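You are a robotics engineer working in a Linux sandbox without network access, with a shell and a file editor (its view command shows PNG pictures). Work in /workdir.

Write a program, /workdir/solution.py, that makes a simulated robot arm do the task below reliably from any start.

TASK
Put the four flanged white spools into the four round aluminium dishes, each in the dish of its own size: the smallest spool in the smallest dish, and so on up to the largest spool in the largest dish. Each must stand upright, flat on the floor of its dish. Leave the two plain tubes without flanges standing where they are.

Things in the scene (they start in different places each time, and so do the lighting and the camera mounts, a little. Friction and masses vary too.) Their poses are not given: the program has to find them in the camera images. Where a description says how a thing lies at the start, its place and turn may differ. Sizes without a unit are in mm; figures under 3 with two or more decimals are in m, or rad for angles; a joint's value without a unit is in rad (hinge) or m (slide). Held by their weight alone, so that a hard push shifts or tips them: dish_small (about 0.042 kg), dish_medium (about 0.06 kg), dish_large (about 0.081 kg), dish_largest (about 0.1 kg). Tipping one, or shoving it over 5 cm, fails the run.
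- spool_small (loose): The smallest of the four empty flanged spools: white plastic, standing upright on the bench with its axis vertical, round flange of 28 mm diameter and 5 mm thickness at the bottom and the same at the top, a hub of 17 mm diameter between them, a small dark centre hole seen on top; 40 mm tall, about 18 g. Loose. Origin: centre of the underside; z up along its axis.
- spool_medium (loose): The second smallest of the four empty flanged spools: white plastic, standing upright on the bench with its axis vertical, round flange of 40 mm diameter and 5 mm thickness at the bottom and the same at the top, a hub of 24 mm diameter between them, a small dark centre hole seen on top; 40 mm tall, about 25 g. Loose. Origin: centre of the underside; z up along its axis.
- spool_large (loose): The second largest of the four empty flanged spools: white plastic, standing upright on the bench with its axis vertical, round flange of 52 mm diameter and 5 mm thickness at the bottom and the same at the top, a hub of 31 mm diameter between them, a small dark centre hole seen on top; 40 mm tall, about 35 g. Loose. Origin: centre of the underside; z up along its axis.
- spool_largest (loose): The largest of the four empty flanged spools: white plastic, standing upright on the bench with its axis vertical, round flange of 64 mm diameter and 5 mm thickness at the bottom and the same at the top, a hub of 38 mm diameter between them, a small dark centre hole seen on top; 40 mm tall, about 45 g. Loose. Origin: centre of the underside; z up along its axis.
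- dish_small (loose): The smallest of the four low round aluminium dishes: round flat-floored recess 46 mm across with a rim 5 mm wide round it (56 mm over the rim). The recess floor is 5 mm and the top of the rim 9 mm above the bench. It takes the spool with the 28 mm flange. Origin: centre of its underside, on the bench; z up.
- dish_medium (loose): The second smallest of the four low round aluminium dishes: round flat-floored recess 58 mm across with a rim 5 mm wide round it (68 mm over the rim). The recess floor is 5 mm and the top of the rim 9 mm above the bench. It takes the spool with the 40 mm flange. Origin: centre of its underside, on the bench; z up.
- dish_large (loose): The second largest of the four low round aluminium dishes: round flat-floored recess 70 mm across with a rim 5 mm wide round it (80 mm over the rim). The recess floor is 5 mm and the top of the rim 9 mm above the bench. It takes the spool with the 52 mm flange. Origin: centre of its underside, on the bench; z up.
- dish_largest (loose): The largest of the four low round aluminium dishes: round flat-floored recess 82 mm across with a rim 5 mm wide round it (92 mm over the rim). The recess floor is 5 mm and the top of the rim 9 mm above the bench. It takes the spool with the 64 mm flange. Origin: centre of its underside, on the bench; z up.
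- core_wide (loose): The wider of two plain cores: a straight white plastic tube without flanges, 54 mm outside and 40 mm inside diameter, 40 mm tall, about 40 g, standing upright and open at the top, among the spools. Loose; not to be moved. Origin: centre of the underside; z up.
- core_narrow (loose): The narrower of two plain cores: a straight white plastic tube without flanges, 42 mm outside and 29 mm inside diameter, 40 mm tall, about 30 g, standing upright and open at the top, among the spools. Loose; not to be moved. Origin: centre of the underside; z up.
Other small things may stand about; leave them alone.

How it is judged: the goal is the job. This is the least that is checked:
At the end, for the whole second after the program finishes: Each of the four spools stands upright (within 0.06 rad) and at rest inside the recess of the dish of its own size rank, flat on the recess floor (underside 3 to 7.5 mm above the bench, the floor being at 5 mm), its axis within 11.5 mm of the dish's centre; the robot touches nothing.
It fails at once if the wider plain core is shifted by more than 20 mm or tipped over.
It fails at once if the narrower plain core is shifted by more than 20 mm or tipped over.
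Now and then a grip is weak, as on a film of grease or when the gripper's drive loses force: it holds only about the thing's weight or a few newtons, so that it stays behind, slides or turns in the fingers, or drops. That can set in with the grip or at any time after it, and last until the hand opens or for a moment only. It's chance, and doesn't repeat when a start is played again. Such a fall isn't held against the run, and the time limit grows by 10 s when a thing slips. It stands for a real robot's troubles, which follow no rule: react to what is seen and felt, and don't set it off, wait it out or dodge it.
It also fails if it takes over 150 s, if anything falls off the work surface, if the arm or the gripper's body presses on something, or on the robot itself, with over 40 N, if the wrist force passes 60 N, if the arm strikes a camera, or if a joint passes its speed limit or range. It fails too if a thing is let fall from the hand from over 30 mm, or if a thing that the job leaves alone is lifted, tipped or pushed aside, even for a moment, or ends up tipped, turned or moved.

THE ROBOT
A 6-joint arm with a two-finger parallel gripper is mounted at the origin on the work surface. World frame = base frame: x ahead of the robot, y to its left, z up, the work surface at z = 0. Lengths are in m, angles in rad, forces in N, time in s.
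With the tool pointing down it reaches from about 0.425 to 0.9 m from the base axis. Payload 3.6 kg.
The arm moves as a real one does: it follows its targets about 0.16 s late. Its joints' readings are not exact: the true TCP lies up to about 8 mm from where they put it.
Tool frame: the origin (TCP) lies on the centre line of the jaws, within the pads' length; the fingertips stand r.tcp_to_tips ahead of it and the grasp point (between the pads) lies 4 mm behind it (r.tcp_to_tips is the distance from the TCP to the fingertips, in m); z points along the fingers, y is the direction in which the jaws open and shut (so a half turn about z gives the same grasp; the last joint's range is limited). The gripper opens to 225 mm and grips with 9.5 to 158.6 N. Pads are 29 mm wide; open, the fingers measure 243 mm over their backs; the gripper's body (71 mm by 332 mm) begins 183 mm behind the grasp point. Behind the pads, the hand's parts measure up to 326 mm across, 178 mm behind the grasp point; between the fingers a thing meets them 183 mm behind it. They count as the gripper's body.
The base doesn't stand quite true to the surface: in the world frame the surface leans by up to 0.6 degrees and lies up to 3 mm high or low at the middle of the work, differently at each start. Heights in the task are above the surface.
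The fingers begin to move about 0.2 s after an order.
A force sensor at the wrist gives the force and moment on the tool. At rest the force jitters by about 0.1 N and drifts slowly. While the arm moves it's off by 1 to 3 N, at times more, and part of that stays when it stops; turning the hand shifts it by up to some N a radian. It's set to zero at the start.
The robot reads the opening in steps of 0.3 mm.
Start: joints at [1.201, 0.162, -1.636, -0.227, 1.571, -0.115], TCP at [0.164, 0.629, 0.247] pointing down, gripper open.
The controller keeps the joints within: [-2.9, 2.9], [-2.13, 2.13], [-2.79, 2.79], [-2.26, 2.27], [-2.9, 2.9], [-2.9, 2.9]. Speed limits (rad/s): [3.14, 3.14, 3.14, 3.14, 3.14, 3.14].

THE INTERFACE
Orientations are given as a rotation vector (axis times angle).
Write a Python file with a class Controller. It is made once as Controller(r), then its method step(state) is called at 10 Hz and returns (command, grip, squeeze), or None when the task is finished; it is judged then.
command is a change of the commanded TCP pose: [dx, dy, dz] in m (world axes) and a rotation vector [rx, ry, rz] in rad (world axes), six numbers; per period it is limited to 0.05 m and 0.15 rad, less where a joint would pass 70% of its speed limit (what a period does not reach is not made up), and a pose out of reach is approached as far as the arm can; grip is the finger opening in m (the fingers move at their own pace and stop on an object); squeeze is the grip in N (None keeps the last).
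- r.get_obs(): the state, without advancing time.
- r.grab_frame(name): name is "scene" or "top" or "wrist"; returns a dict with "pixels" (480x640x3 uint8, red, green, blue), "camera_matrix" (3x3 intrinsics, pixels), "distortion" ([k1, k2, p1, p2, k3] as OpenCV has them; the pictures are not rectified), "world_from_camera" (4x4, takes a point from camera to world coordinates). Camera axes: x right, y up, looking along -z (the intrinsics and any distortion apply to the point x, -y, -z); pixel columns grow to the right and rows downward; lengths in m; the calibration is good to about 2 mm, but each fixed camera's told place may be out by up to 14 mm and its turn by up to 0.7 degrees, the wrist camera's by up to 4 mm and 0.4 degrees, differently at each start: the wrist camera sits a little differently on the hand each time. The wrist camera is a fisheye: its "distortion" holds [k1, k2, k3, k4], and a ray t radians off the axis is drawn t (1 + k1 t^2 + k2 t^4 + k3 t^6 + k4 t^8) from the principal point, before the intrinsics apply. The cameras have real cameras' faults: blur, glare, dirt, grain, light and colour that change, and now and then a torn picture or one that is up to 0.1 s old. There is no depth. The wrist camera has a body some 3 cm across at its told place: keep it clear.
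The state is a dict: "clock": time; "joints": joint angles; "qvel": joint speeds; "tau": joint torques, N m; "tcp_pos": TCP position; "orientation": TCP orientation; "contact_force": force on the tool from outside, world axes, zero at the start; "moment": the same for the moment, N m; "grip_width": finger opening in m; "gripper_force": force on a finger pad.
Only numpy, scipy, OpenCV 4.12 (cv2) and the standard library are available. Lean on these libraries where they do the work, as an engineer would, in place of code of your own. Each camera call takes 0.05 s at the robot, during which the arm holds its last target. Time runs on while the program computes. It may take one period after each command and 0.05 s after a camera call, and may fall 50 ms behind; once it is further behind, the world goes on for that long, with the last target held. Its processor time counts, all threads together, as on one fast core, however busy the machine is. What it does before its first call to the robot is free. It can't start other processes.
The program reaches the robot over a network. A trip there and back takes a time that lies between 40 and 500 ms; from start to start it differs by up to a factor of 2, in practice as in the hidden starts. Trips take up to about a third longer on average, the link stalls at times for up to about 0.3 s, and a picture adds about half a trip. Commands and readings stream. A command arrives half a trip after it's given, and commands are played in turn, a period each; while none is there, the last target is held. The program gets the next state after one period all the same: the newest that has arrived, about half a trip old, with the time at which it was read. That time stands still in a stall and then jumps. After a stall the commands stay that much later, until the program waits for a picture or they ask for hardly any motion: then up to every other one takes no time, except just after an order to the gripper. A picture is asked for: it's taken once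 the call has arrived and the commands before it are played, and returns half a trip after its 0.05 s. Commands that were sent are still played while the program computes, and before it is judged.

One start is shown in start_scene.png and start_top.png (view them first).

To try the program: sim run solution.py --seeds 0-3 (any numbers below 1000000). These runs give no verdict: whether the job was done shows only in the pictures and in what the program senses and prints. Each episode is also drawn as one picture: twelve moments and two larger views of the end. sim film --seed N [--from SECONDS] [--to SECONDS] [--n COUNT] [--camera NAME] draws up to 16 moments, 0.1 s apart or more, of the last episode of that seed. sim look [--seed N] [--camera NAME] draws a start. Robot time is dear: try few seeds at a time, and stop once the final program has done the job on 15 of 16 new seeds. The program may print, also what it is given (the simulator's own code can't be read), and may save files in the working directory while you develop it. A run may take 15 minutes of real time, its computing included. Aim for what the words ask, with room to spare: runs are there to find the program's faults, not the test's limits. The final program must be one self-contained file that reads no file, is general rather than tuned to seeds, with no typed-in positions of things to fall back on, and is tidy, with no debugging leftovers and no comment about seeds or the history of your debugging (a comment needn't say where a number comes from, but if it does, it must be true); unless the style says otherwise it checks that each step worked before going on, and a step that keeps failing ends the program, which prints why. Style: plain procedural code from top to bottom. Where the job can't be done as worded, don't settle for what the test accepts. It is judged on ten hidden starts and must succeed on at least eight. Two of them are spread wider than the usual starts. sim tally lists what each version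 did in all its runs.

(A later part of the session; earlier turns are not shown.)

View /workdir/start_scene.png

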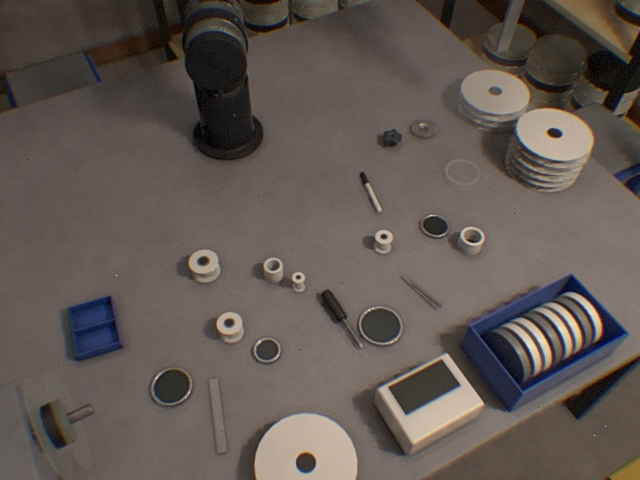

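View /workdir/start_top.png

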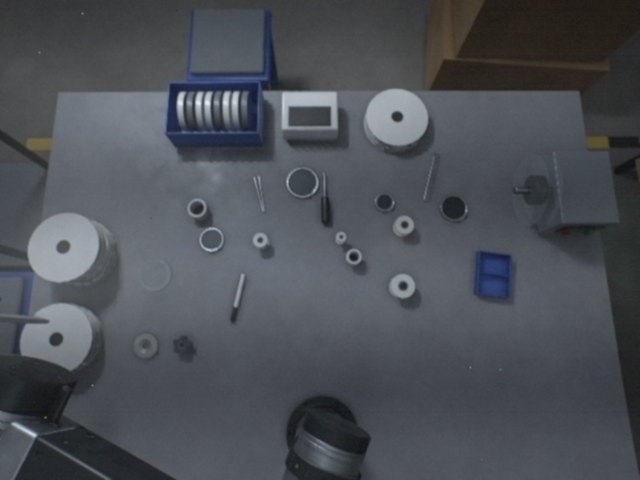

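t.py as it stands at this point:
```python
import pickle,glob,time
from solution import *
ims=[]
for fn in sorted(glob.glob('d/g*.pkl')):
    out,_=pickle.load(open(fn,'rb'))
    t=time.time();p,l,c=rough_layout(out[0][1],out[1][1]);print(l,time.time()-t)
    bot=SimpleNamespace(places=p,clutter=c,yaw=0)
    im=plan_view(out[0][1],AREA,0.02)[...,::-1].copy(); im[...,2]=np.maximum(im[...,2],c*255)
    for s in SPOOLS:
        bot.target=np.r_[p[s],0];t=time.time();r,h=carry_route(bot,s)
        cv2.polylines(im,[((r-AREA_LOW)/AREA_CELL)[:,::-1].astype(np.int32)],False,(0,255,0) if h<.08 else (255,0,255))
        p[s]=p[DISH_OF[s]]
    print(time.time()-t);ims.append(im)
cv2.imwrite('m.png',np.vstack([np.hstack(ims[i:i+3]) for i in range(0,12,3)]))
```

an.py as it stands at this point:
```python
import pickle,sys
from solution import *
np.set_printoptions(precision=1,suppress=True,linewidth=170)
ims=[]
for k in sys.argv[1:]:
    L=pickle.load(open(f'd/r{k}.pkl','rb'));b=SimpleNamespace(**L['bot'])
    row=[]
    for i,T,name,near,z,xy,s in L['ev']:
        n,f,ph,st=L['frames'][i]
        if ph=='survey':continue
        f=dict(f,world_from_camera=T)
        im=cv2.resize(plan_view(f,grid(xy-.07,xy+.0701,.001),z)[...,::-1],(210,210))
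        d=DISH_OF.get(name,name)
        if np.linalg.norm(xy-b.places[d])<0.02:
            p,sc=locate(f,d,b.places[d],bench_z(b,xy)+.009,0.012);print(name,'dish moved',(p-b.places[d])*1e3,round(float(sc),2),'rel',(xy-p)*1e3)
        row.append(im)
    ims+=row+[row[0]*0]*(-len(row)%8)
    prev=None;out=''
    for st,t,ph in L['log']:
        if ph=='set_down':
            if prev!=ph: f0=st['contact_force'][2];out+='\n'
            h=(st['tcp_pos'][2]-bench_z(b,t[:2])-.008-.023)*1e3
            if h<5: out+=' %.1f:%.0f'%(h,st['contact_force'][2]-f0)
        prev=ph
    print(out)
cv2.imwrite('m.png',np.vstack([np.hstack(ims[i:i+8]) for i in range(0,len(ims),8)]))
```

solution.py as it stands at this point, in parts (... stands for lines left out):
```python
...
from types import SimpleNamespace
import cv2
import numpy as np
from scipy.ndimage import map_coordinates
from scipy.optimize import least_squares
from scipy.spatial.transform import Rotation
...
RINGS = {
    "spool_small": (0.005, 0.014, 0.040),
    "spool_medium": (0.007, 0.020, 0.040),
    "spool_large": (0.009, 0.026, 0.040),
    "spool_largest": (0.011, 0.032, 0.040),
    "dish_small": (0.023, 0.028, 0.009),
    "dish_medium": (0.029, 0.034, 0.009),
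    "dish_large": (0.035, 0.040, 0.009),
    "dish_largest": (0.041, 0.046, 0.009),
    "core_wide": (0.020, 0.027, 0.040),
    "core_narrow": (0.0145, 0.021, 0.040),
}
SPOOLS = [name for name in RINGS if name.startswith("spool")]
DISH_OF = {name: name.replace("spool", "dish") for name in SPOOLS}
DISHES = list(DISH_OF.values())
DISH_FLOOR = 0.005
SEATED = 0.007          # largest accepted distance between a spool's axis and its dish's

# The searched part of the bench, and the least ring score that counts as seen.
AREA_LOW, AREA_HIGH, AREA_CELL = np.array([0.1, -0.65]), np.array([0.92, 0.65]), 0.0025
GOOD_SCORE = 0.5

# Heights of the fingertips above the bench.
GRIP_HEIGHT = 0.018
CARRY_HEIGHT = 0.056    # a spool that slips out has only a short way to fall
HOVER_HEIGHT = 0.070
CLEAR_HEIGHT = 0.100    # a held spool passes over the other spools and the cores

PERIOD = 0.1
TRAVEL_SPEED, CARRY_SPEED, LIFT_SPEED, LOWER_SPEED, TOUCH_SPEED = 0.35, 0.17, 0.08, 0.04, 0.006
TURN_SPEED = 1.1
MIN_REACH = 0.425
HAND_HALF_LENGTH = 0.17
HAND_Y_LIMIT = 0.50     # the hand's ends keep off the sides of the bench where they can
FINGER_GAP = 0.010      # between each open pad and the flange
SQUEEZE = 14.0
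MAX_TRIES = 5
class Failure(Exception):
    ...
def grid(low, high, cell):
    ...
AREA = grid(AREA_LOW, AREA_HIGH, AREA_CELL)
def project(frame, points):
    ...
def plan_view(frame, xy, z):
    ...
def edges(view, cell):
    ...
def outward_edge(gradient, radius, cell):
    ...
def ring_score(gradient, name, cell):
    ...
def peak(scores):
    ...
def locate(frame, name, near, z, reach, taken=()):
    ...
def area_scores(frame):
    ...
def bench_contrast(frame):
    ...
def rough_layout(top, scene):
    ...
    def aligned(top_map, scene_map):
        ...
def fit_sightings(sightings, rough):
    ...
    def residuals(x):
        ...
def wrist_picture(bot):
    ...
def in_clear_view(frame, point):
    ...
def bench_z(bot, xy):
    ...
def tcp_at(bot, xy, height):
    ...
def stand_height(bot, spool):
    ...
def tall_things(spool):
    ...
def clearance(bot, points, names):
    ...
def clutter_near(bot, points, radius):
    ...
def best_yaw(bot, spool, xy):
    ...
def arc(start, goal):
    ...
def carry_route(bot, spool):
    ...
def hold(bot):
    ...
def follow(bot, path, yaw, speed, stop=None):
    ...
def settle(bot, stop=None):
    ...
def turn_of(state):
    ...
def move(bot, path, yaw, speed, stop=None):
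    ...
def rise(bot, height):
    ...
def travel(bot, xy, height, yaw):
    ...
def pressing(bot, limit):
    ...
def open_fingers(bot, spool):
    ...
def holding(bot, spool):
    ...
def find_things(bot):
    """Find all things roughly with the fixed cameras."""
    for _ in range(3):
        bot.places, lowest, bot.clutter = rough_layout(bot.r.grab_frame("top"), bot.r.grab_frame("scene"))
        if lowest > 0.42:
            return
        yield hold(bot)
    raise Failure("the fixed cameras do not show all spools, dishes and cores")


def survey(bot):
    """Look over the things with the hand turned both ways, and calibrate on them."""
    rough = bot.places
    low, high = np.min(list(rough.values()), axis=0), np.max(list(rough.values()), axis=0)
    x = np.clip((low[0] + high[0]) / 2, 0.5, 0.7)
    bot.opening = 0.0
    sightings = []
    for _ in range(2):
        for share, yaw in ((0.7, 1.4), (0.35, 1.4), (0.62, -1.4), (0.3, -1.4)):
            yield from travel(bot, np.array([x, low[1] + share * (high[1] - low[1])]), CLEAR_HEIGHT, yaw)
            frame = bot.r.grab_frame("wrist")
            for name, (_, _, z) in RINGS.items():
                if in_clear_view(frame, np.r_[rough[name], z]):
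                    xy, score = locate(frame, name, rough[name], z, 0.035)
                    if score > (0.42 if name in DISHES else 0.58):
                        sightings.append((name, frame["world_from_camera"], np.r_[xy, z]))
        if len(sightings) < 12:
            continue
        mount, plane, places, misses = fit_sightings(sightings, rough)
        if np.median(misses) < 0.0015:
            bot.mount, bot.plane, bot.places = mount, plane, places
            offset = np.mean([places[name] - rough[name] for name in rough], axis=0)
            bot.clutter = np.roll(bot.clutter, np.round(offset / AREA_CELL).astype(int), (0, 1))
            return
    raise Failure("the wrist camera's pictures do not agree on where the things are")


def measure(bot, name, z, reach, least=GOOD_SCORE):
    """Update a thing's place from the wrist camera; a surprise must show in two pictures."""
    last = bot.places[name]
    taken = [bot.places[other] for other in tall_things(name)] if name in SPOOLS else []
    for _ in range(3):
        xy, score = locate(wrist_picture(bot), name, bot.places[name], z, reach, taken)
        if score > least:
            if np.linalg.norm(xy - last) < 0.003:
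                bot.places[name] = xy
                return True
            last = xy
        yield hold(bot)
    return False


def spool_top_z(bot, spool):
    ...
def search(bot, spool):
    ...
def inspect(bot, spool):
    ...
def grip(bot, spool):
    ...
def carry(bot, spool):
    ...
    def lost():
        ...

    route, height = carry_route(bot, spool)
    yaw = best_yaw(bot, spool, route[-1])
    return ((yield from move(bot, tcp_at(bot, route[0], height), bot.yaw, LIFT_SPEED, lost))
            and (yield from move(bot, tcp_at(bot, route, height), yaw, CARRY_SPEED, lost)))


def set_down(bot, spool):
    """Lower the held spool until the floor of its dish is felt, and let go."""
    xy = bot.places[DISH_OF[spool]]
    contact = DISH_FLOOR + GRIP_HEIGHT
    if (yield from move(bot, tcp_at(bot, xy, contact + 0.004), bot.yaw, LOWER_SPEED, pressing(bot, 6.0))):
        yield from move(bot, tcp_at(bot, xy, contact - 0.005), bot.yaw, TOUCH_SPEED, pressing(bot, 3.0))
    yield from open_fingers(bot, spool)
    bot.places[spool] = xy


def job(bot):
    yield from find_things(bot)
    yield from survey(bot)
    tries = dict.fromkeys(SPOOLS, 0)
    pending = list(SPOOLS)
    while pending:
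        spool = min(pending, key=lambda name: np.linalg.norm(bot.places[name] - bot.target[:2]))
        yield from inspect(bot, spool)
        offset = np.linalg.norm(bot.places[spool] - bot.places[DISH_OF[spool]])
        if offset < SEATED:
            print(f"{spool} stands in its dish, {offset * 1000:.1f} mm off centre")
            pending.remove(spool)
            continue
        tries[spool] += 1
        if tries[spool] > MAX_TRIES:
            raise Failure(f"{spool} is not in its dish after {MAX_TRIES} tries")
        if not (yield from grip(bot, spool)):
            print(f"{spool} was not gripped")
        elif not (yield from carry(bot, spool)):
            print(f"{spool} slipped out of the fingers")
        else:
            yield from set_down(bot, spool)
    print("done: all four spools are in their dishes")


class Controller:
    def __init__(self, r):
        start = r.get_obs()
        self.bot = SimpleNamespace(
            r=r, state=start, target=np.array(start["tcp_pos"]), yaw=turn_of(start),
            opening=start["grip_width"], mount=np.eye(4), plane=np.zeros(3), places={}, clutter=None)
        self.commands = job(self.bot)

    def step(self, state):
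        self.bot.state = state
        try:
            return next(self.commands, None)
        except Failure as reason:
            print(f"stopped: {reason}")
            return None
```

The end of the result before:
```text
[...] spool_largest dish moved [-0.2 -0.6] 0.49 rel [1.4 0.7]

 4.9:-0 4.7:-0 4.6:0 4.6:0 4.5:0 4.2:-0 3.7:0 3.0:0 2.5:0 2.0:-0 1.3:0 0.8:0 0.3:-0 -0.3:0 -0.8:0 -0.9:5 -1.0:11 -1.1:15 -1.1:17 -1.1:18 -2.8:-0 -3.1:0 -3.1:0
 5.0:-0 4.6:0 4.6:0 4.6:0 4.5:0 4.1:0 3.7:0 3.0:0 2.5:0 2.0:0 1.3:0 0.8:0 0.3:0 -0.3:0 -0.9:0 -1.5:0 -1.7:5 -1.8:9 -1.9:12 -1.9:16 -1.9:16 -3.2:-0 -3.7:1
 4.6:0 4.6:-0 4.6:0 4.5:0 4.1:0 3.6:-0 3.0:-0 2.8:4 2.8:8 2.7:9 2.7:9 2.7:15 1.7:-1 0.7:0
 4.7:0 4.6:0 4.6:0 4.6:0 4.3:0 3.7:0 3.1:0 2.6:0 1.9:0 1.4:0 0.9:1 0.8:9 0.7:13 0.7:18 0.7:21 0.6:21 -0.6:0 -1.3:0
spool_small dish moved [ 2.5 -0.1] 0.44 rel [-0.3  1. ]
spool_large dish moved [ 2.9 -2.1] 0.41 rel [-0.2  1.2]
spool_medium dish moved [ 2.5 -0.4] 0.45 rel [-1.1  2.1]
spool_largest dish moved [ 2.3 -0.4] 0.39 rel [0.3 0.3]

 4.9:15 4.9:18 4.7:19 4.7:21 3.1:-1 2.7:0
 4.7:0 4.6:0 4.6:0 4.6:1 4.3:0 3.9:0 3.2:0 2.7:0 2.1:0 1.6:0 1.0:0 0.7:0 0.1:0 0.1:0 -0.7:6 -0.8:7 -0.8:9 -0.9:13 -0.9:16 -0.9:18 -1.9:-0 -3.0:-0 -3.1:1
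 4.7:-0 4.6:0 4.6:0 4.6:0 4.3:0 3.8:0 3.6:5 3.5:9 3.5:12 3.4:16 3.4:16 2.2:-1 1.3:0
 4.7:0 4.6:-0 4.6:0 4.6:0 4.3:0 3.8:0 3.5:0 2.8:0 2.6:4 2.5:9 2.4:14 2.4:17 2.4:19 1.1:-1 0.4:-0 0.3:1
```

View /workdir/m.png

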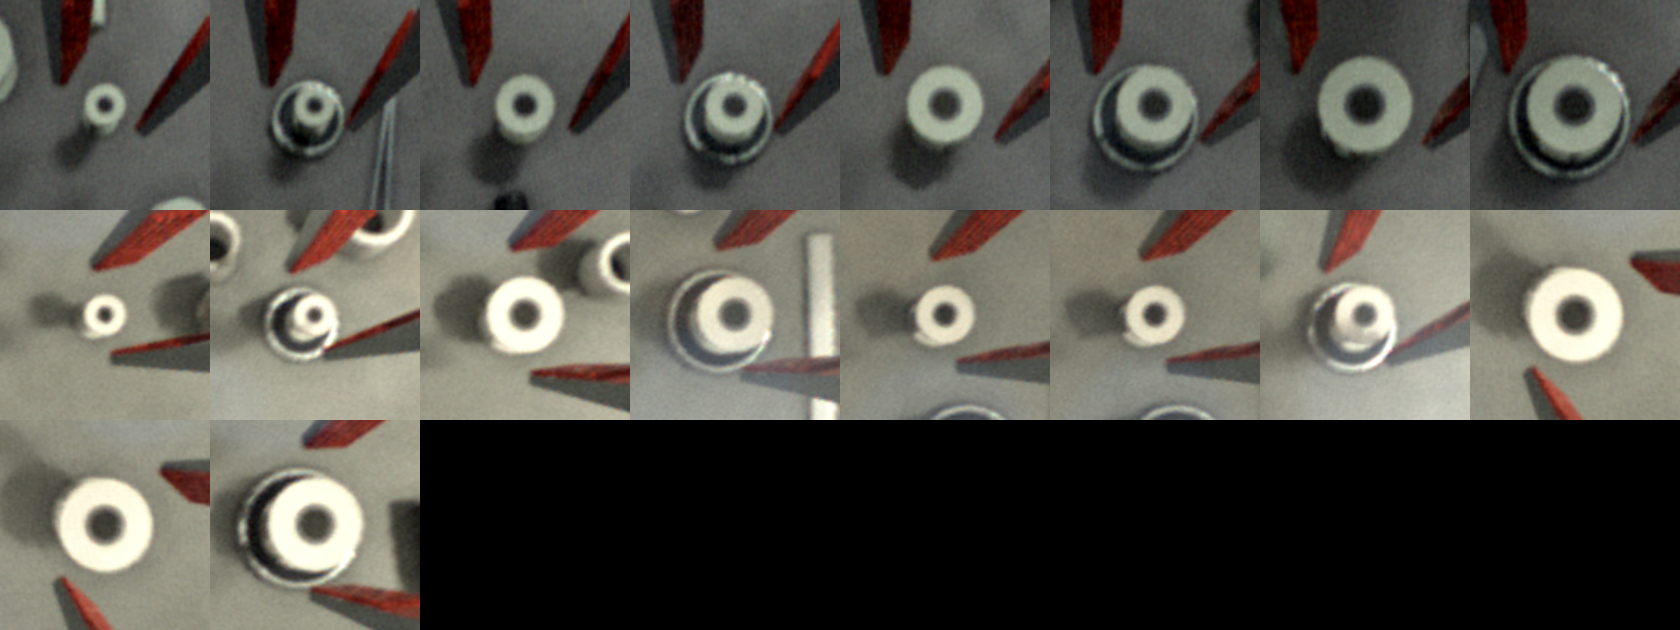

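```bash
cd /workdir; python3 - <<'E'
s=open('solution.py').read()
def rep(a,b):
    global s
    assert a in s,a
    s=s.replace(a,b)
def between(a,b,new):
    global s
    i=s.index(a);j=s.index(b,i);s=s[:i]+new+s[j:]
rep("0.04, 0.006","0.04, 0.007")
rep("""# The searched part of the bench, and the least ring score that counts as seen.
""","""# The searched part of the bench.
""")
rep("GOOD_SCORE = 0.5\n","""
# The least ring scores that count as seen.
SPOOL_SCORE, DISH_SCORE, HALF_HIDDEN_SCORE = 0.55, 0.42, 0.28
""")
rep("if lowest > 0.42:","if lowest > DISH_SCORE:")
rep("CLEAR_HEIGHT = 0.100    # a held spool passes over the other spools and the cores\n","CLEAR_HEIGHT = 0.100    # a held spool passes over the other spools and the cores\nSURVEY_HEIGHT = 0.120\n")
between("def survey","        if len(sightings) < 12",'''def survey(bot):
    """Look over the things from three sides, and calibrate on them."""
    rough = bot.places
    low, high = np.min(list(rough.values()), axis=0), np.max(list(rough.values()), axis=0)
    middle = np.clip((low[0] + high[0]) / 2, 0.5, 0.7)
    right, left = np.interp([0.3, 0.7], [0, 1], [low[1], high[1]])
    views = [(middle, left, 1.4), (middle, right, 1.4), (MIN_REACH, right, -0.1),
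             (MIN_REACH, left, 0.1), (middle, left, -1.4), (middle, right, -1.4)]
    bot.opening = 0.0
    sightings = []
    for _ in range(2):
        for x, y, yaw in views:
            yield from travel(bot, np.array([x, y]), SURVEY_HEIGHT, yaw)
            frame = bot.r.grab_frame("wrist")
            for name, (_, _, z) in RINGS.items():
                if in_clear_view(frame, np.r_[rough[name], z]):
                    xy, score = locate(frame, name, rough[name], z, 0.035)
                    if score > (DISH_SCORE if name in DISHES else SPOOL_SCORE):
                        sightings.append((name, frame["world_from_camera"], np.r_[xy, z]))
''')
between("def measure","def grip",'''def measure(bot, name, reach):
    """Update a thing's place from the wrist camera; a surprise must show in two pictures."""
    last = bot.places[name]
    z = bench_z(bot, last) + RINGS[name][2]
    if name in SPOOLS:
        z += stand_height(bot, name)
        least, taken = SPOOL_SCORE, [bot.places[other] for other in tall_things(name)]
    else:
        least, taken = HALF_HIDDEN_SCORE, []
    for _ in range(3):
        xy, score = locate(wrist_picture(bot), name, bot.places[name], z, reach, taken)
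        if score > least:
            if np.linalg.norm(xy - last) < 0.003:
                bot.places[name] = xy
                return True
            last = xy
        yield hold(bot)
    return False


def search(bot, spool):
    """Look round a spool's last known place from a few sides."""
    xy = bot.places[spool]
    for turn in (0, 1.3, -1.3):
        yaw = np.arctan2(xy[1], xy[0]) + turn
        stand = xy - 0.08 * np.array([np.cos(yaw), np.sin(yaw)])
        stand *= max(1, MIN_REACH / np.linalg.norm(stand))
        yield from travel(bot, stand, CLEAR_HEIGHT, yaw)
        if (yield from measure(bot, spool, 0.14)):
            return
    raise Failure(f"{spool} is not standing near where it was last seen; it may have tipped over")


def inspect(bot, spool):
    """Hover over a spool, ready to grip it, and measure where it stands."""
    for _ in range(4):
        xy = bot.places[spool]
        bot.opening = 2 * (RINGS[spool][1] + FINGER_GAP)
        yield from travel(bot, xy, HOVER_HEIGHT, best_yaw(bot, spool, xy))
        yield from open_fingers(bot, spool)
        if not (yield from measure(bot, spool, 0.04)):
            yield from search(bot, spool)
        elif np.linalg.norm(bot.places[spool] - xy) < 0.008:
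            return
    raise Failure(f"{spool} cannot be made out from above")


''')
between("def set_down","class Controller",'''def set_down(bot, spool):
    """Lower the held spool until the floor of its dish is felt, and let go.

    The whole descent is slow: should the spool slip out, the fingertips would
    come down on top of it before the program hears of it.
    """
    dish = DISH_OF[spool]
    if not (yield from measure(bot, dish, 0.012)):
        print(f"{dish} is hidden by the spool; using its surveyed place")
    xy = bot.places[spool] = bot.places[dish]
    yield from move(bot, tcp_at(bot, xy, CARRY_HEIGHT), bot.yaw, LOWER_SPEED)
    touched = pressing(bot, 3.0)
    yield from move(bot, tcp_at(bot, xy, DISH_FLOOR + GRIP_HEIGHT - 0.007), bot.yaw, TOUCH_SPEED,
                    lambda: touched() or not holding(bot, spool))
    yield from open_fingers(bot, spool)


def seated(bot, spool):
    """Whether the spool under the hand stands within the recess of its dish."""
    dish = DISH_OF[spool]
    if np.linalg.norm(bot.places[spool] - bot.places[dish]) < RINGS[dish][0]:
        yield from measure(bot, dish, 0.012)
    offset = np.linalg.norm(bot.places[spool] - bot.places[dish])
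    if offset < SEATED:
        print(f"{spool} stands in its dish, {offset * 1000:.1f} mm off centre")
    return offset < SEATED


def job(bot):
    yield from find_things(bot)
    yield from survey(bot)
    tries = dict.fromkeys(SPOOLS, 0)
    pending = list(SPOOLS)
    while pending:
        spool = min(pending, key=lambda name: np.linalg.norm(bot.places[name] - bot.target[:2]))
        yield from inspect(bot, spool)
        if (yield from seated(bot, spool)):
            pending.remove(spool)
            continue
        tries[spool] += 1
        if tries[spool] > MAX_TRIES:
            raise Failure(f"{spool} is not in its dish after {MAX_TRIES} tries")
        if not (yield from grip(bot, spool)):
            print(f"{spool} was not gripped")
        elif not (yield from carry(bot, spool)):
            print(f"{spool} slipped out of the fingers")
            # Its fall may have disturbed spools already in place nearby.
            pending = [name for name in SPOOLS
                       if name in pending or np.linalg.norm(bot.places[name] - bot.places[spool]) < 0.1]
        else:
            yield from set_down(bot, spool)
    print("done: all four spools are in their dishes")


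''')
open('solution.py','w').write(s)
E
cat solution.py hook.py > dev.py; sim run dev.py --seeds 10-15 > o.txt; grep -v -e find_th -e inspect -e drawn o.txt | cut -c1-150
```

```text
seed 10: ran (48.41 s, 0.63 s of it while the program computed)
  peaks (forces smoothed over 0.04 s; joint_speed as a share of its limit): {'wrist_N': 17.08, 'joint_speed': 0.35}
  printed:
      fit 23 mount [1.3 2.  0.3] plane [-3.8 14.3  2.2] miss 0.4742835249817697 1.177968314486037 [2, 1, 3, 2, 4, 5, 2, 2, 1, 1]
      [0.0-15.7] survey () -> None yaw -1.40 w 0.6 gf 0.0
         loc spool_large [ 0.9 -0.6] 0.59
      [17.6-20.7] grip ('spool_large',) -> True yaw -0.89 w 51.2 gf 14.0
      [20.7-24.6] carry ('spool_large',) -> True yaw -0.91 w 51.2 gf 14.0
         loc dish_large [2.5 0.6] 0.39
      [24.6-31.4] set_down ('spool_large',) -> None yaw -0.91 w 70.9 gf 0.0
         loc spool_large [3.  0.5] 0.5
         loc spool_large [3.  0.6] 0.5
         loc spool_large [3.  0.6] 0.5
         loc spool_large [0.6 2.1] 0.81
      [34.0-36.2] search ('spool_large',) -> None yaw 0.40 w 72.1 gf 0.0
         loc spool_large [2.2 0.2] 0.46
         loc spool_large [2.4 0.3] 0.47
         loc spool_large [2.4 0.2] 0.46
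         loc spool_large [-0.   0.1] 0.82
      [38.6-39.7] search ('spool_large',) -> None yaw 0.40 w 72.1 gf 0.0
         loc spool_large [2.3 0. ] 0.46
         loc spool_large [2.3 0.1] 0.47
         loc spool_large [2.4 0.2] 0.47
         loc spool_large [0. 0.] 0.82
      [42.1-43.3] search ('spool_large',) -> None yaw 0.40 w 72.1 gf 0.0
         loc spool_large [ 2.3 -0. ] 0.46
         loc spool_large [ 2.3 -0.1] 0.47
         loc spool_large [ 2.3 -0. ] 0.47
         loc spool_large [ 0. -0.] 0.82
      [45.6-46.8] search ('spool_large',) -> None yaw 0.40 w 72.1 gf 0.0
    stopped: spool_large cannot be made out from above
    saved 2
seed 11: ran (103.22 s, 0.64 s of it while the program computed)
  peaks (forces smoothed over 0.04 s; joint_speed as a share of its limit): {'wrist_N': 27.86, 'joint_speed': 0.52}
  printed:
      fit 22 mount [-2.2  3.1  0.9] plane [-0.9  7.2 -1.2] miss 0.44445545920569207 1.570220314345963 [0, 1, 2, 4, 2, 5, 3, 5, 0, 0]
      [0.0-15.9] survey () -> None yaw -1.40 w 0.6 gf 0.0
         loc spool_largest [0.1 0.9] 0.63
      [18.8-22.0] grip ('spool_largest',) -> True yaw 0.21 w 63.5 gf 17.0
      [22.0-23.0] carry ('spool_largest',) -> False yaw 0.21 w 54.1 gf 0.0
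    spool_largest slipped out of the fingers
         loc spool_largest [-1.3  0.4] 0.64
      [24.2-27.3] grip ('spool_largest',) -> True yaw 0.08 w 63.5 gf 14.3
      [27.3-31.4] carry ('spool_largest',) -> True yaw 0.01 w 63.5 gf 14.0
         loc dish_largest [ 0.5 -0.8] 0.33
      [31.4-38.2] set_down ('spool_largest',) -> None yaw 0.01 w 82.4 gf 0.0
         loc spool_largest [3.3 2. ] 0.61
         loc spool_largest [3.3 2. ] 0.61
         loc dish_largest [1.2 0.3] 0.41
    spool_largest stands in its dish, 2.7 mm off centre
         loc spool_large [1.5 0.7] 0.77
      [42.7-45.8] grip ('spool_large',) -> True yaw -0.81 w 51.2 gf 14.0
      [45.8-51.9] carry ('spool_large',) -> True yaw -0.62 w 51.2 gf 14.0
         loc dish_large [ 0.1 -1.7] 0.36
      [51.9-57.5] set_down ('spool_large',) -> None yaw -0.62 w 69.5 gf 0.0
         loc spool_large [1.6 1.6] 0.58
         loc dish_large [ 0.6 -0. ] 0.44
    spool_large stands in its dish, 1.9 mm off centre
         loc spool_medium [-0.6 -1.4] 0.61
      [62.0-65.2] grip ('spool_medium',) -> True yaw 0.79 w 39.2 gf 14.0
      [65.2-69.2] carry ('spool_medium',) -> True yaw 0.53 w 39.2 gf 14.0
         loc dish_medium [-1.1 -1.4] 0.34
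      [69.2-75.8] set_down ('spool_medium',) -> None yaw 0.53 w 58.1 gf 0.0
         loc spool_medium [2. 0.] 0.57
         loc dish_medium [0.9 0. ] 0.47
    spool_medium stands in its dish, 1.1 mm off centre
         loc spool_small [ 2.7 -0.1] 0.49
         loc spool_small [ 2.6 -0.1] 0.51
         loc spool_small [ 2.6 -0.1] 0.51
         loc spool_small [ 2.9 -0.1] 0.54
         loc spool_small [ 2.7 -0. ] 0.54
         loc spool_small [ 2.7 -0.1] 0.54
         loc spool_small [3. 0.] 0.7
      [80.8-86.0] search ('spool_small',) -> None yaw 0.70 w 48.0 gf 0.0
         loc spool_small [-0.4 -0.2] 0.52
         loc spool_small [-0.3 -0.2] 0.48
         loc spool_small [-0.4 -0.3] 0.5
         loc spool_small [-0.2 -0.1] 0.55
      [89.0-90.9] search ('spool_small',) -> None yaw -0.59 w 48.0 gf 0.0
         loc spool_small [-0. -0.] 0.45
         loc spool_small [-0.1  0. ] 0.46
         loc spool_small [-0.1 -0.1] 0.49
         loc spool_small [-0.  0.] 0.53
         loc spool_small [-0.   0.1] 0.56
      [94.3-96.4] search ('spool_small',) -> None yaw -0.60 w 48.0 gf 0.0
         loc spool_small [-0.1 -0.1] 0.51
         loc spool_small [-0.  -0.1] 0.49
         loc spool_small [-0.1 -0.1] 0.49
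         loc spool_small [ 0.1 -0.1] 0.57
      [99.7-101.5] search ('spool_small',) -> None yaw -0.60 w 48.0 gf 0.0
    stopped: spool_small cannot be made out from above
    saved 5
seed 12: ran (90.18 s, 0.62 s of it while the program computed)
  peaks (forces smoothed over 0.04 s; joint_speed as a share of its limit): {'wrist_N': 27.18, 'joint_speed': 0.34}
  printed:
      fit 34 mount [-0.8  0.4 -0.8] plane [2.3 4.3 3. ] miss 0.532926674561391 1.7678508614323125 [5, 2, 4, 2, 4, 5, 4, 2, 2, 4]
      [0.0-15.6] survey () -> None yaw -1.40 w 0.6 gf 0.0
         loc spool_small [0.2 0.6] 0.74
      [17.1-20.1] grip ('spool_small',) -> True yaw -1.22 w 27.2 gf 14.0
      [20.1-25.1] carry ('spool_small',) -> True yaw -1.26 w 27.2 gf 14.0
         loc dish_small [-0.1  0.1] 0.34
      [25.1-31.9] set_down ('spool_small',) -> None yaw -1.26 w 45.5 gf 0.0
         loc spool_small [ 3.  -0.6] 0.61
         loc spool_small [ 3.  -0.5] 0.63
         loc dish_small [ 2.4 -0.9] 0.41
    spool_small stands in its dish, 0.7 mm off centre
         loc spool_medium [ 0.2 -1.2] 0.74
      [35.6-38.7] grip ('spool_medium',) -> True yaw -1.08 w 39.2 gf 14.0
      [38.7-43.8] carry ('spool_medium',) -> True yaw -1.05 w 39.2 gf 14.0
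         loc dish_medium [ 0.9 -1. ] 0.35
      [43.8-49.7] set_down ('spool_medium',) -> None yaw -1.05 w 58.6 gf 0.0
         loc spool_medium [1.9 0.7] 0.7
         loc dish_medium [ 2.4 -0.9] 0.37
    spool_medium stands in its dish, 1.7 mm off centre
         loc spool_large [ 0.5 -1.9] 0.76
      [53.0-56.0] grip ('spool_large',) -> True yaw -1.30 w 51.2 gf 14.0
      [56.0-59.5] carry ('spool_large',) -> True yaw -1.25 w 51.2 gf 14.0
         loc dish_large [ 2.3 -1.1] 0.43
      [59.5-65.9] set_down ('spool_large',) -> None yaw -1.25 w 70.6 gf 0.0
         loc spool_large [2.1 0.1] 0.72
         loc dish_large [ 0.  -0.6] 0.38
    spool_large stands in its dish, 2.2 mm off centre
         loc spool_largest [-0.1  1.9] 0.81
      [71.7-74.8] grip ('spool_largest',) -> True yaw 1.67 w 63.5 gf 14.0
      [74.8-81.8] carry ('spool_largest',) -> True yaw 0.98 w 63.5 gf 14.0
         loc dish_largest [ 0.2 -2.3] 0.3
      [81.8-86.9] set_down ('spool_largest',) -> None yaw 0.98 w 83.2 gf 0.0
         loc spool_largest [ 0.1 -2.2] 0.65
         loc dish_largest [ 0.1 -0.2] 0.54
    spool_largest stands in its dish, 2.0 mm off centre
    done: all four spools are in their dishes
    saved 4
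seed 13: ran (69.49 s, 0.72 s of it while the program computed)
  peaks (forces smoothed over 0.04 s; joint_speed as a share of its limit): {'wrist_N': 23.03, 'joint_speed': 0.34}
  printed:
      fit 32 mount [-2.1 -0.2 -0.6] plane [-0.6  8.8  2.4] miss 0.5082558379368822 1.214436543133446 [4, 2, 1, 3, 3, 5, 2, 4, 4, 4]
      [0.0-15.2] survey () -> None yaw -1.40 w 0.6 gf 0.0
         loc spool_largest [ 0.5 -1.2] 0.81
      [16.6-19.6] grip ('spool_largest',) -> True yaw -1.36 w 63.5 gf 14.3
      [19.6-23.5] carry ('spool_largest',) -> True yaw -1.40 w 63.5 gf 14.0
         loc dish_largest [1.3 0.2] 0.37
      [23.5-30.0] set_down ('spool_largest',) -> None yaw -1.40 w 83.2 gf 0.0
         loc spool_largest [ 2.4 -0.4] 0.65
         loc dish_largest [ 0.4 -0. ] 0.45
    spool_largest stands in its dish, 2.0 mm off centre
         loc spool_small [-0.   0.5] 0.74
      [33.6-36.6] grip ('spool_small',) -> True yaw -1.19 w 27.2 gf 14.0
      [36.6-41.2] carry ('spool_small',) -> True yaw -1.19 w 27.2 gf 14.0
         loc dish_small [2.7 0.5] 0.36
      [41.2-48.1] set_down ('spool_small',) -> None yaw -1.19 w 47.5 gf 0.0
         loc spool_small [ 2.2 -0.8] 0.46
         loc spool_small [ 2.3 -0.8] 0.47
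         loc spool_small [ 2.2 -0.8] 0.46
         loc spool_small [0.7 0.6] 0.77
      [50.7-53.2] search ('spool_small',) -> None yaw 0.38 w 48.0 gf 0.0
         loc spool_small [ 4.8 -1.3] 0.38
         loc spool_small [ 4.8 -1.1] 0.39
         loc spool_small [-0.1 -1. ] 0.37
         loc spool_small [ 0. -0.] 0.76
      [56.3-58.1] search ('spool_small',) -> None yaw 0.38 w 48.0 gf 0.0
         loc spool_small [ 0.3 -1. ] 0.38
         loc spool_small [ 5.  -1.1] 0.35
         loc spool_small [ 0. -1.] 0.37
         loc spool_small [0. 0.] 0.78
      [61.1-62.9] search ('spool_small',) -> None yaw 0.38 w 48.0 gf 0.0
         loc spool_small [ 0.3 -0.9] 0.38
         loc spool_small [-0. -1.] 0.36
         loc spool_small [ 0.1 -1. ] 0.37
         loc spool_small [ 0. -0.] 0.8
      [66.0-67.8] search ('spool_small',) -> None yaw 0.38 w 48.0 gf 0.0
    stopped: spool_small cannot be made out from above
    saved 3
seed 14: ran (95.9 s, 0.62 s of it while the program computed)
  peaks (forces smoothed over 0.04 s; joint_speed as a share of its limit): {'wrist_N': 27.71, 'joint_speed': 0.33}
  printed:
      fit 36 mount [-2.   1.8  0.1] plane [ 2.6  8.8 -0.2] miss 0.44668758131994873 1.3673228170142653 [4, 5, 2, 4, 5, 2, 5, 2, 2, 5]
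      [0.0-16.3] survey () -> None yaw -1.40 w 0.6 gf 0.0
         loc spool_small [ 0.1 -0.6] 0.7
      [18.7-22.1] grip ('spool_small',) -> True yaw -0.46 w 27.2 gf 14.0
      [22.1-26.5] carry ('spool_small',) -> True yaw -0.51 w 27.2 gf 13.2
         loc dish_small [ 1.7 -0.3] 0.25
         loc dish_small [ 1.1 -0.1] 0.25
         loc dish_small [ 1.4 -0.2] 0.23
    dish_small is hidden by the spool; using its surveyed place
      [26.5-35.0] set_down ('spool_small',) -> None yaw -0.51 w 47.2 gf 0.0
         loc spool_small [0.5 0.3] 0.65
         loc dish_small [ 2.2 -1.2] 0.33
    spool_small stands in its dish, 2.2 mm off centre
         loc spool_largest [ 1.2 -1.1] 0.73
      [38.6-41.9] grip ('spool_largest',) -> True yaw -0.55 w 63.5 gf 14.0
      [41.9-46.1] carry ('spool_largest',) -> True yaw -0.55 w 63.5 gf 14.0
         loc dish_largest [0.9 0.3] 0.3
      [46.1-53.1] set_down ('spool_largest',) -> None yaw -0.55 w 83.5 gf 0.0
         loc spool_largest [3.3 1.2] 0.71
         loc spool_largest [3.7 1.1] 0.73
         loc dish_largest [ 0.5 -0.6] 0.16
         loc dish_largest [ 0.6 -0.5] 0.16
         loc dish_largest [ 0.6 -0.6] 0.17
    spool_largest stands in its dish, 3.8 mm off centre
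         loc spool_medium [ 0.2 -0.3] 0.77
      [58.2-61.5] grip ('spool_medium',) -> True yaw -0.53 w 39.2 gf 14.0
      [61.5-66.8] carry ('spool_medium',) -> True yaw -0.54 w 39.2 gf 14.0
         loc dish_medium [-1.5 -1.1] 0.33
      [66.8-72.5] set_down ('spool_medium',) -> None yaw -0.54 w 59.8 gf 0.0
         loc spool_medium [ 0.5 -0. ] 0.73
         loc dish_medium [ 0.9 -0.4] 0.28
    spool_medium stands in its dish, 0.5 mm off centre
         loc spool_large [0.4 0.5] 0.77
      [76.5-79.8] grip ('spool_large',) -> True yaw -0.30 w 51.2 gf 14.0
      [79.8-83.9] carry ('spool_large',) -> True yaw -0.34 w 51.2 gf 14.0
         loc dish_large [-1.  -0.7] 0.31
      [83.9-90.7] set_down ('spool_large',) -> None yaw -0.34 w 71.2 gf 0.0
         loc spool_large [ 3.  -0.2] 0.72
         loc spool_large [ 3.  -0.1] 0.71
         loc dish_large [ 0.7 -0.3] 0.17
         loc dish_large [ 0.9 -0.4] 0.17
         loc dish_large [ 0.8 -0.3] 0.19
    spool_large stands in its dish, 3.0 mm off centre
    done: all four spools are in their dishes
    saved 6
seed 15: ran (90.5 s, 0.58 s of it while the program computed)
  peaks (forces smoothed over 0.04 s; joint_speed as a share of its limit): {'wrist_N': 21.24, 'joint_speed': 0.34}
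  printed:
      fit 29 mount [ 3.1  0.7 -0.1] plane [ 2.3 13.8 -0.1] miss 0.47005355466790677 1.2536982435839457 [4, 4, 2, 4, 4, 1, 5, 2, 2, 1]
      [0.0-15.7] survey () -> None yaw -1.40 w 0.6 gf 0.0
         loc spool_medium [ 0.4 -0.2] 0.76
      [17.3-20.3] grip ('spool_medium',) -> True yaw -1.08 w 39.2 gf 14.0
      [20.3-24.4] carry ('spool_medium',) -> True yaw -1.09 w 39.2 gf 14.0
         loc dish_medium [ 1.4 -0.8] 0.37
      [24.4-30.9] set_down ('spool_medium',) -> None yaw -1.09 w 59.8 gf 0.0
         loc spool_medium [ 2.1 -0.8] 0.72
         loc dish_medium [ 0.1 -1. ] 0.34
    spool_medium stands in its dish, 2.0 mm off centre
         loc spool_small [0.3 0. ] 0.71
      [34.8-38.1] grip ('spool_small',) -> True yaw -0.83 w 27.2 gf 14.0
      [38.1-41.8] carry ('spool_small',) -> True yaw -0.78 w 27.2 gf 14.0
         loc dish_small [ 0.1 -0.4] 0.32
      [41.8-48.2] set_down ('spool_small',) -> None yaw -0.78 w 47.2 gf 0.0
         loc spool_small [ 2.2 -0.2] 0.68
         loc dish_small [ 0.6 -0.8] 0.37
    spool_small stands in its dish, 1.7 mm off centre
         loc spool_largest [ 0.7 -0.8] 0.75
      [51.4-54.5] grip ('spool_largest',) -> True yaw -0.75 w 63.5 gf 14.0
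      [54.5-58.8] carry ('spool_largest',) -> True yaw -0.77 w 63.2 gf 14.0
         loc dish_largest [ 3.3 -0.1] 0.41
         loc dish_largest [ 3.3 -0.1] 0.41
      [58.8-66.0] set_down ('spool_largest',) -> None yaw -0.77 w 82.7 gf 0.0
         loc spool_largest [2.2 0.7] 0.72
         loc dish_largest [ 0.3 -0.4] 0.35
    spool_largest stands in its dish, 2.2 mm off centre
         loc spool_large [ 0.4 -0.3] 0.71
      [71.2-74.2] grip ('spool_large',) -> True yaw -0.61 w 51.2 gf 14.0
      [74.2-80.0] carry ('spool_large',) -> True yaw -0.55 w 51.2 gf 14.0
         loc dish_large [ 1.1 -0.4] 0.37
      [80.0-86.7] set_down ('spool_large',) -> None yaw -0.55 w 70.9 gf 0.0
         loc spool_large [3.1 0.4] 0.7
         loc spool_large [3.1 0.5] 0.7
         loc dish_large [ 0.4 -0.6] 0.29
    spool_large stands in its dish, 2.9 mm off centre
    done: all four spools are in their dishes
    saved 7
6 run
```

```bash
cd /workdir; cat > an2.py <<'E'
import pickle,sys
from solution import *
ims=[]
for k in sys.argv[1:]:
    L=pickle.load(open(f'd/r{k}.pkl','rb'));last=None;row=[]
    for i,T,name,near,z,xy,s in L['ev']:
        n,f,ph,st=L['frames'][i]
        if ph=='survey':continue
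        key=(name,ph,tuple(T[:3,3].round(2)))
        if key==last or (name in DISHES and ph!='set_down'):continue
        last=key
        f=dict(f,world_from_camera=T)
        im=cv2.resize(plan_view(f,grid(xy-.07,xy+.0701,.001),z)[...,::-1],(200,200))
        cv2.putText(im,'%s %s %.2f'%(k,name[:2]+name[-4:],s),(2,14),0,.5,(0,255,255),1);cv2.circle(im,(100,100),1,(0,0,255),-1)
        row.append(im)
    ims+=row[:18]+[row[0]*0]*(-len(row[:18])%9)
cv2.imwrite('m.png',np.vstack([np.hstack(ims[i:i+9]) for i in range(0,len(ims),9)]))
E
python3 an2.py 2 5 3 6
```

View /workdir/m.png

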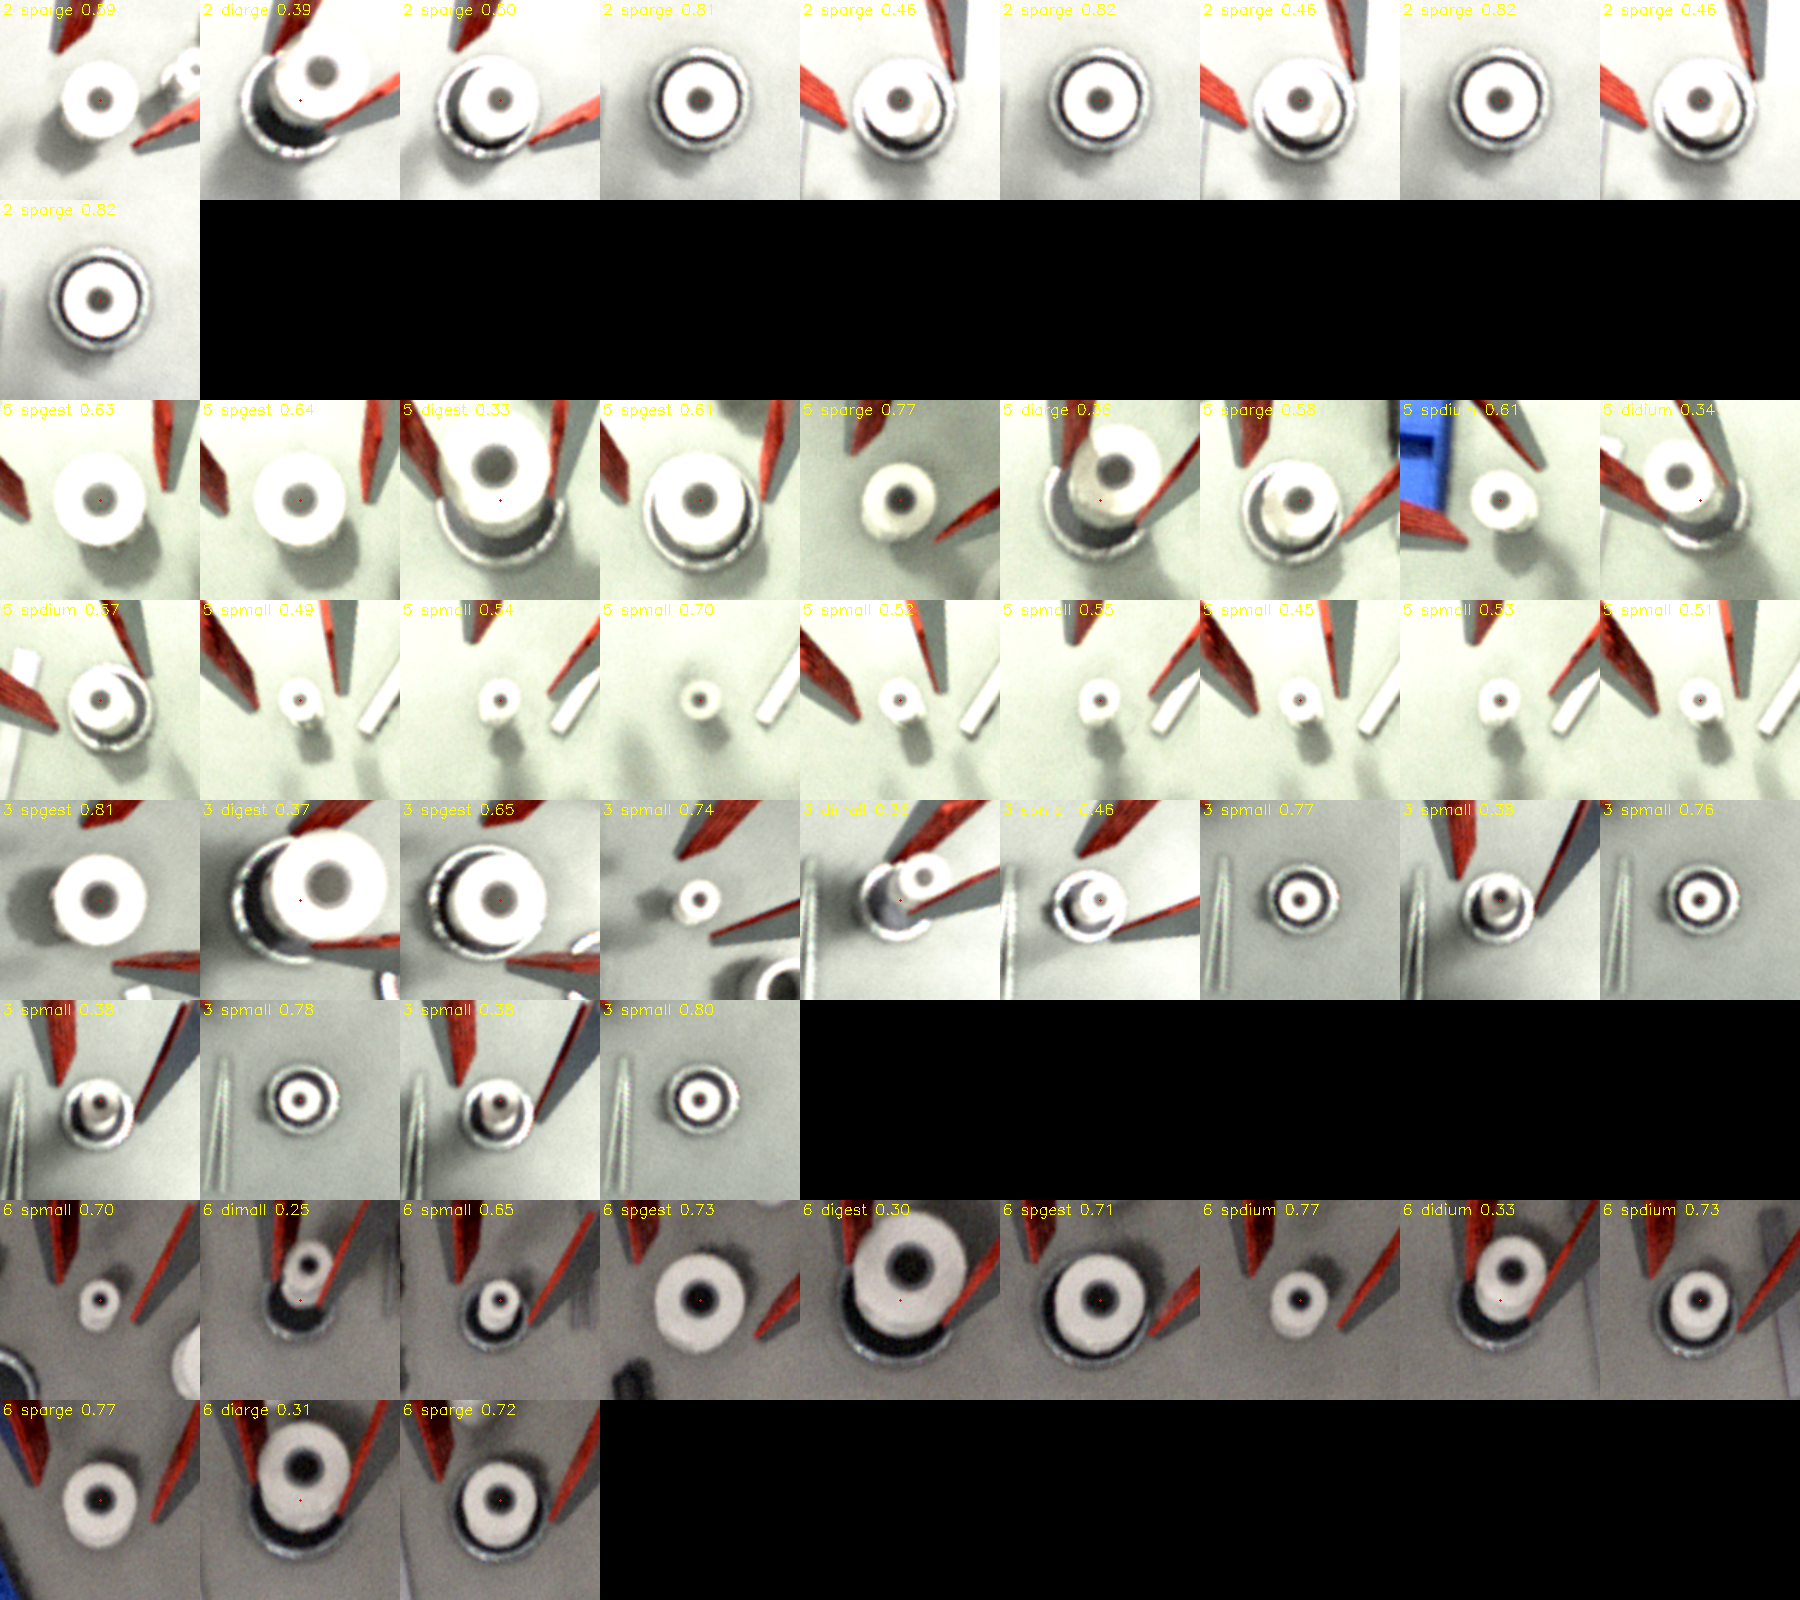

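```bash
cd /workdir; cat > t.py <<'E'
import pickle,glob
from solution import *
np.set_printoptions(precision=2,suppress=True,linewidth=170)
res={}
for k in range(8):
    L=pickle.load(open(f'd/r{k}.pkl','rb'))
    for i,T,name,near,z,xy,s in L['ev']:
        n,f,ph,st=L['frames'][i]
        if name not in SPOOLS or s<0.35 or (ph=='survey' and (s<0.5 or np.linalg.norm(T[:2,3]-xy)>.2)):continue
        f=dict(f,world_from_camera=T);c=.001
        G=grid(xy-.17,xy+.17,c);e=edges(plan_view(f,G,z),c);a,b,_=RINGS[name]
        I=outward_edge(e,a,c);O=-outward_edge(e,b,c);d=np.linalg.norm(G-xy,axis=-1)
        ok=(d>.008)&(d<.14)
        for nm,p in [(n_,p) for r in L['routes'] for n_,p in r[3].items()]+list(L['bot']['places'].items()):
            if nm in tall_things(name): ok&=np.linalg.norm(G-p,axis=-1)>.025
        row=[]
        for S in (np.sqrt(np.maximum(I,0)*np.maximum(O,0)),.75*I+.25*O,I):
            row+=[S[d<.003].max(),S[ok].max()]
        res.setdefault(name,[]).append(row)
for n,v in res.items():
    v=np.array(v);print(n,len(v));print(np.percentile(v,[0,10,50,90,100],axis=0))
E
python3 t.py
```

```text
spool_large 45
[[0.46 0.15 0.64 0.28 0.76 0.4 ]
 [0.47 0.2  0.65 0.33 0.76 0.44]
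 [0.73 0.24 0.8  0.36 0.85 0.48]
 [0.83 0.28 0.85 0.39 0.88 0.53]
 [0.86 0.32 0.88 0.4  0.89 0.56]]
spool_small 67
[[0.35 0.17 0.57 0.29 0.65 0.42]
 [0.38 0.2  0.59 0.37 0.67 0.49]
 [0.65 0.24 0.7  0.39 0.75 0.54]
 [0.78 0.3  0.79 0.42 0.82 0.58]
 [0.81 0.39 0.83 0.48 0.88 0.61]]
spool_medium 28
[[0.53 0.17 0.6  0.28 0.66 0.38]
 [0.61 0.2  0.73 0.32 0.8  0.42]
 [0.75 0.23 0.8  0.37 0.84 0.5 ]
 [0.82 0.28 0.85 0.4  0.88 0.55]
 [0.86 0.35 0.86 0.41 0.9  0.57]]
spool_largest 36
[[0.56 0.16 0.69 0.27 0.74 0.38]
 [0.63 0.19 0.75 0.32 0.81 0.44]
 [0.77 0.24 0.81 0.35 0.85 0.48]
 [0.83 0.3  0.85 0.41 0.88 0.55]
 [0.84 0.33 0.86 0.47 0.89 0.65]]
```

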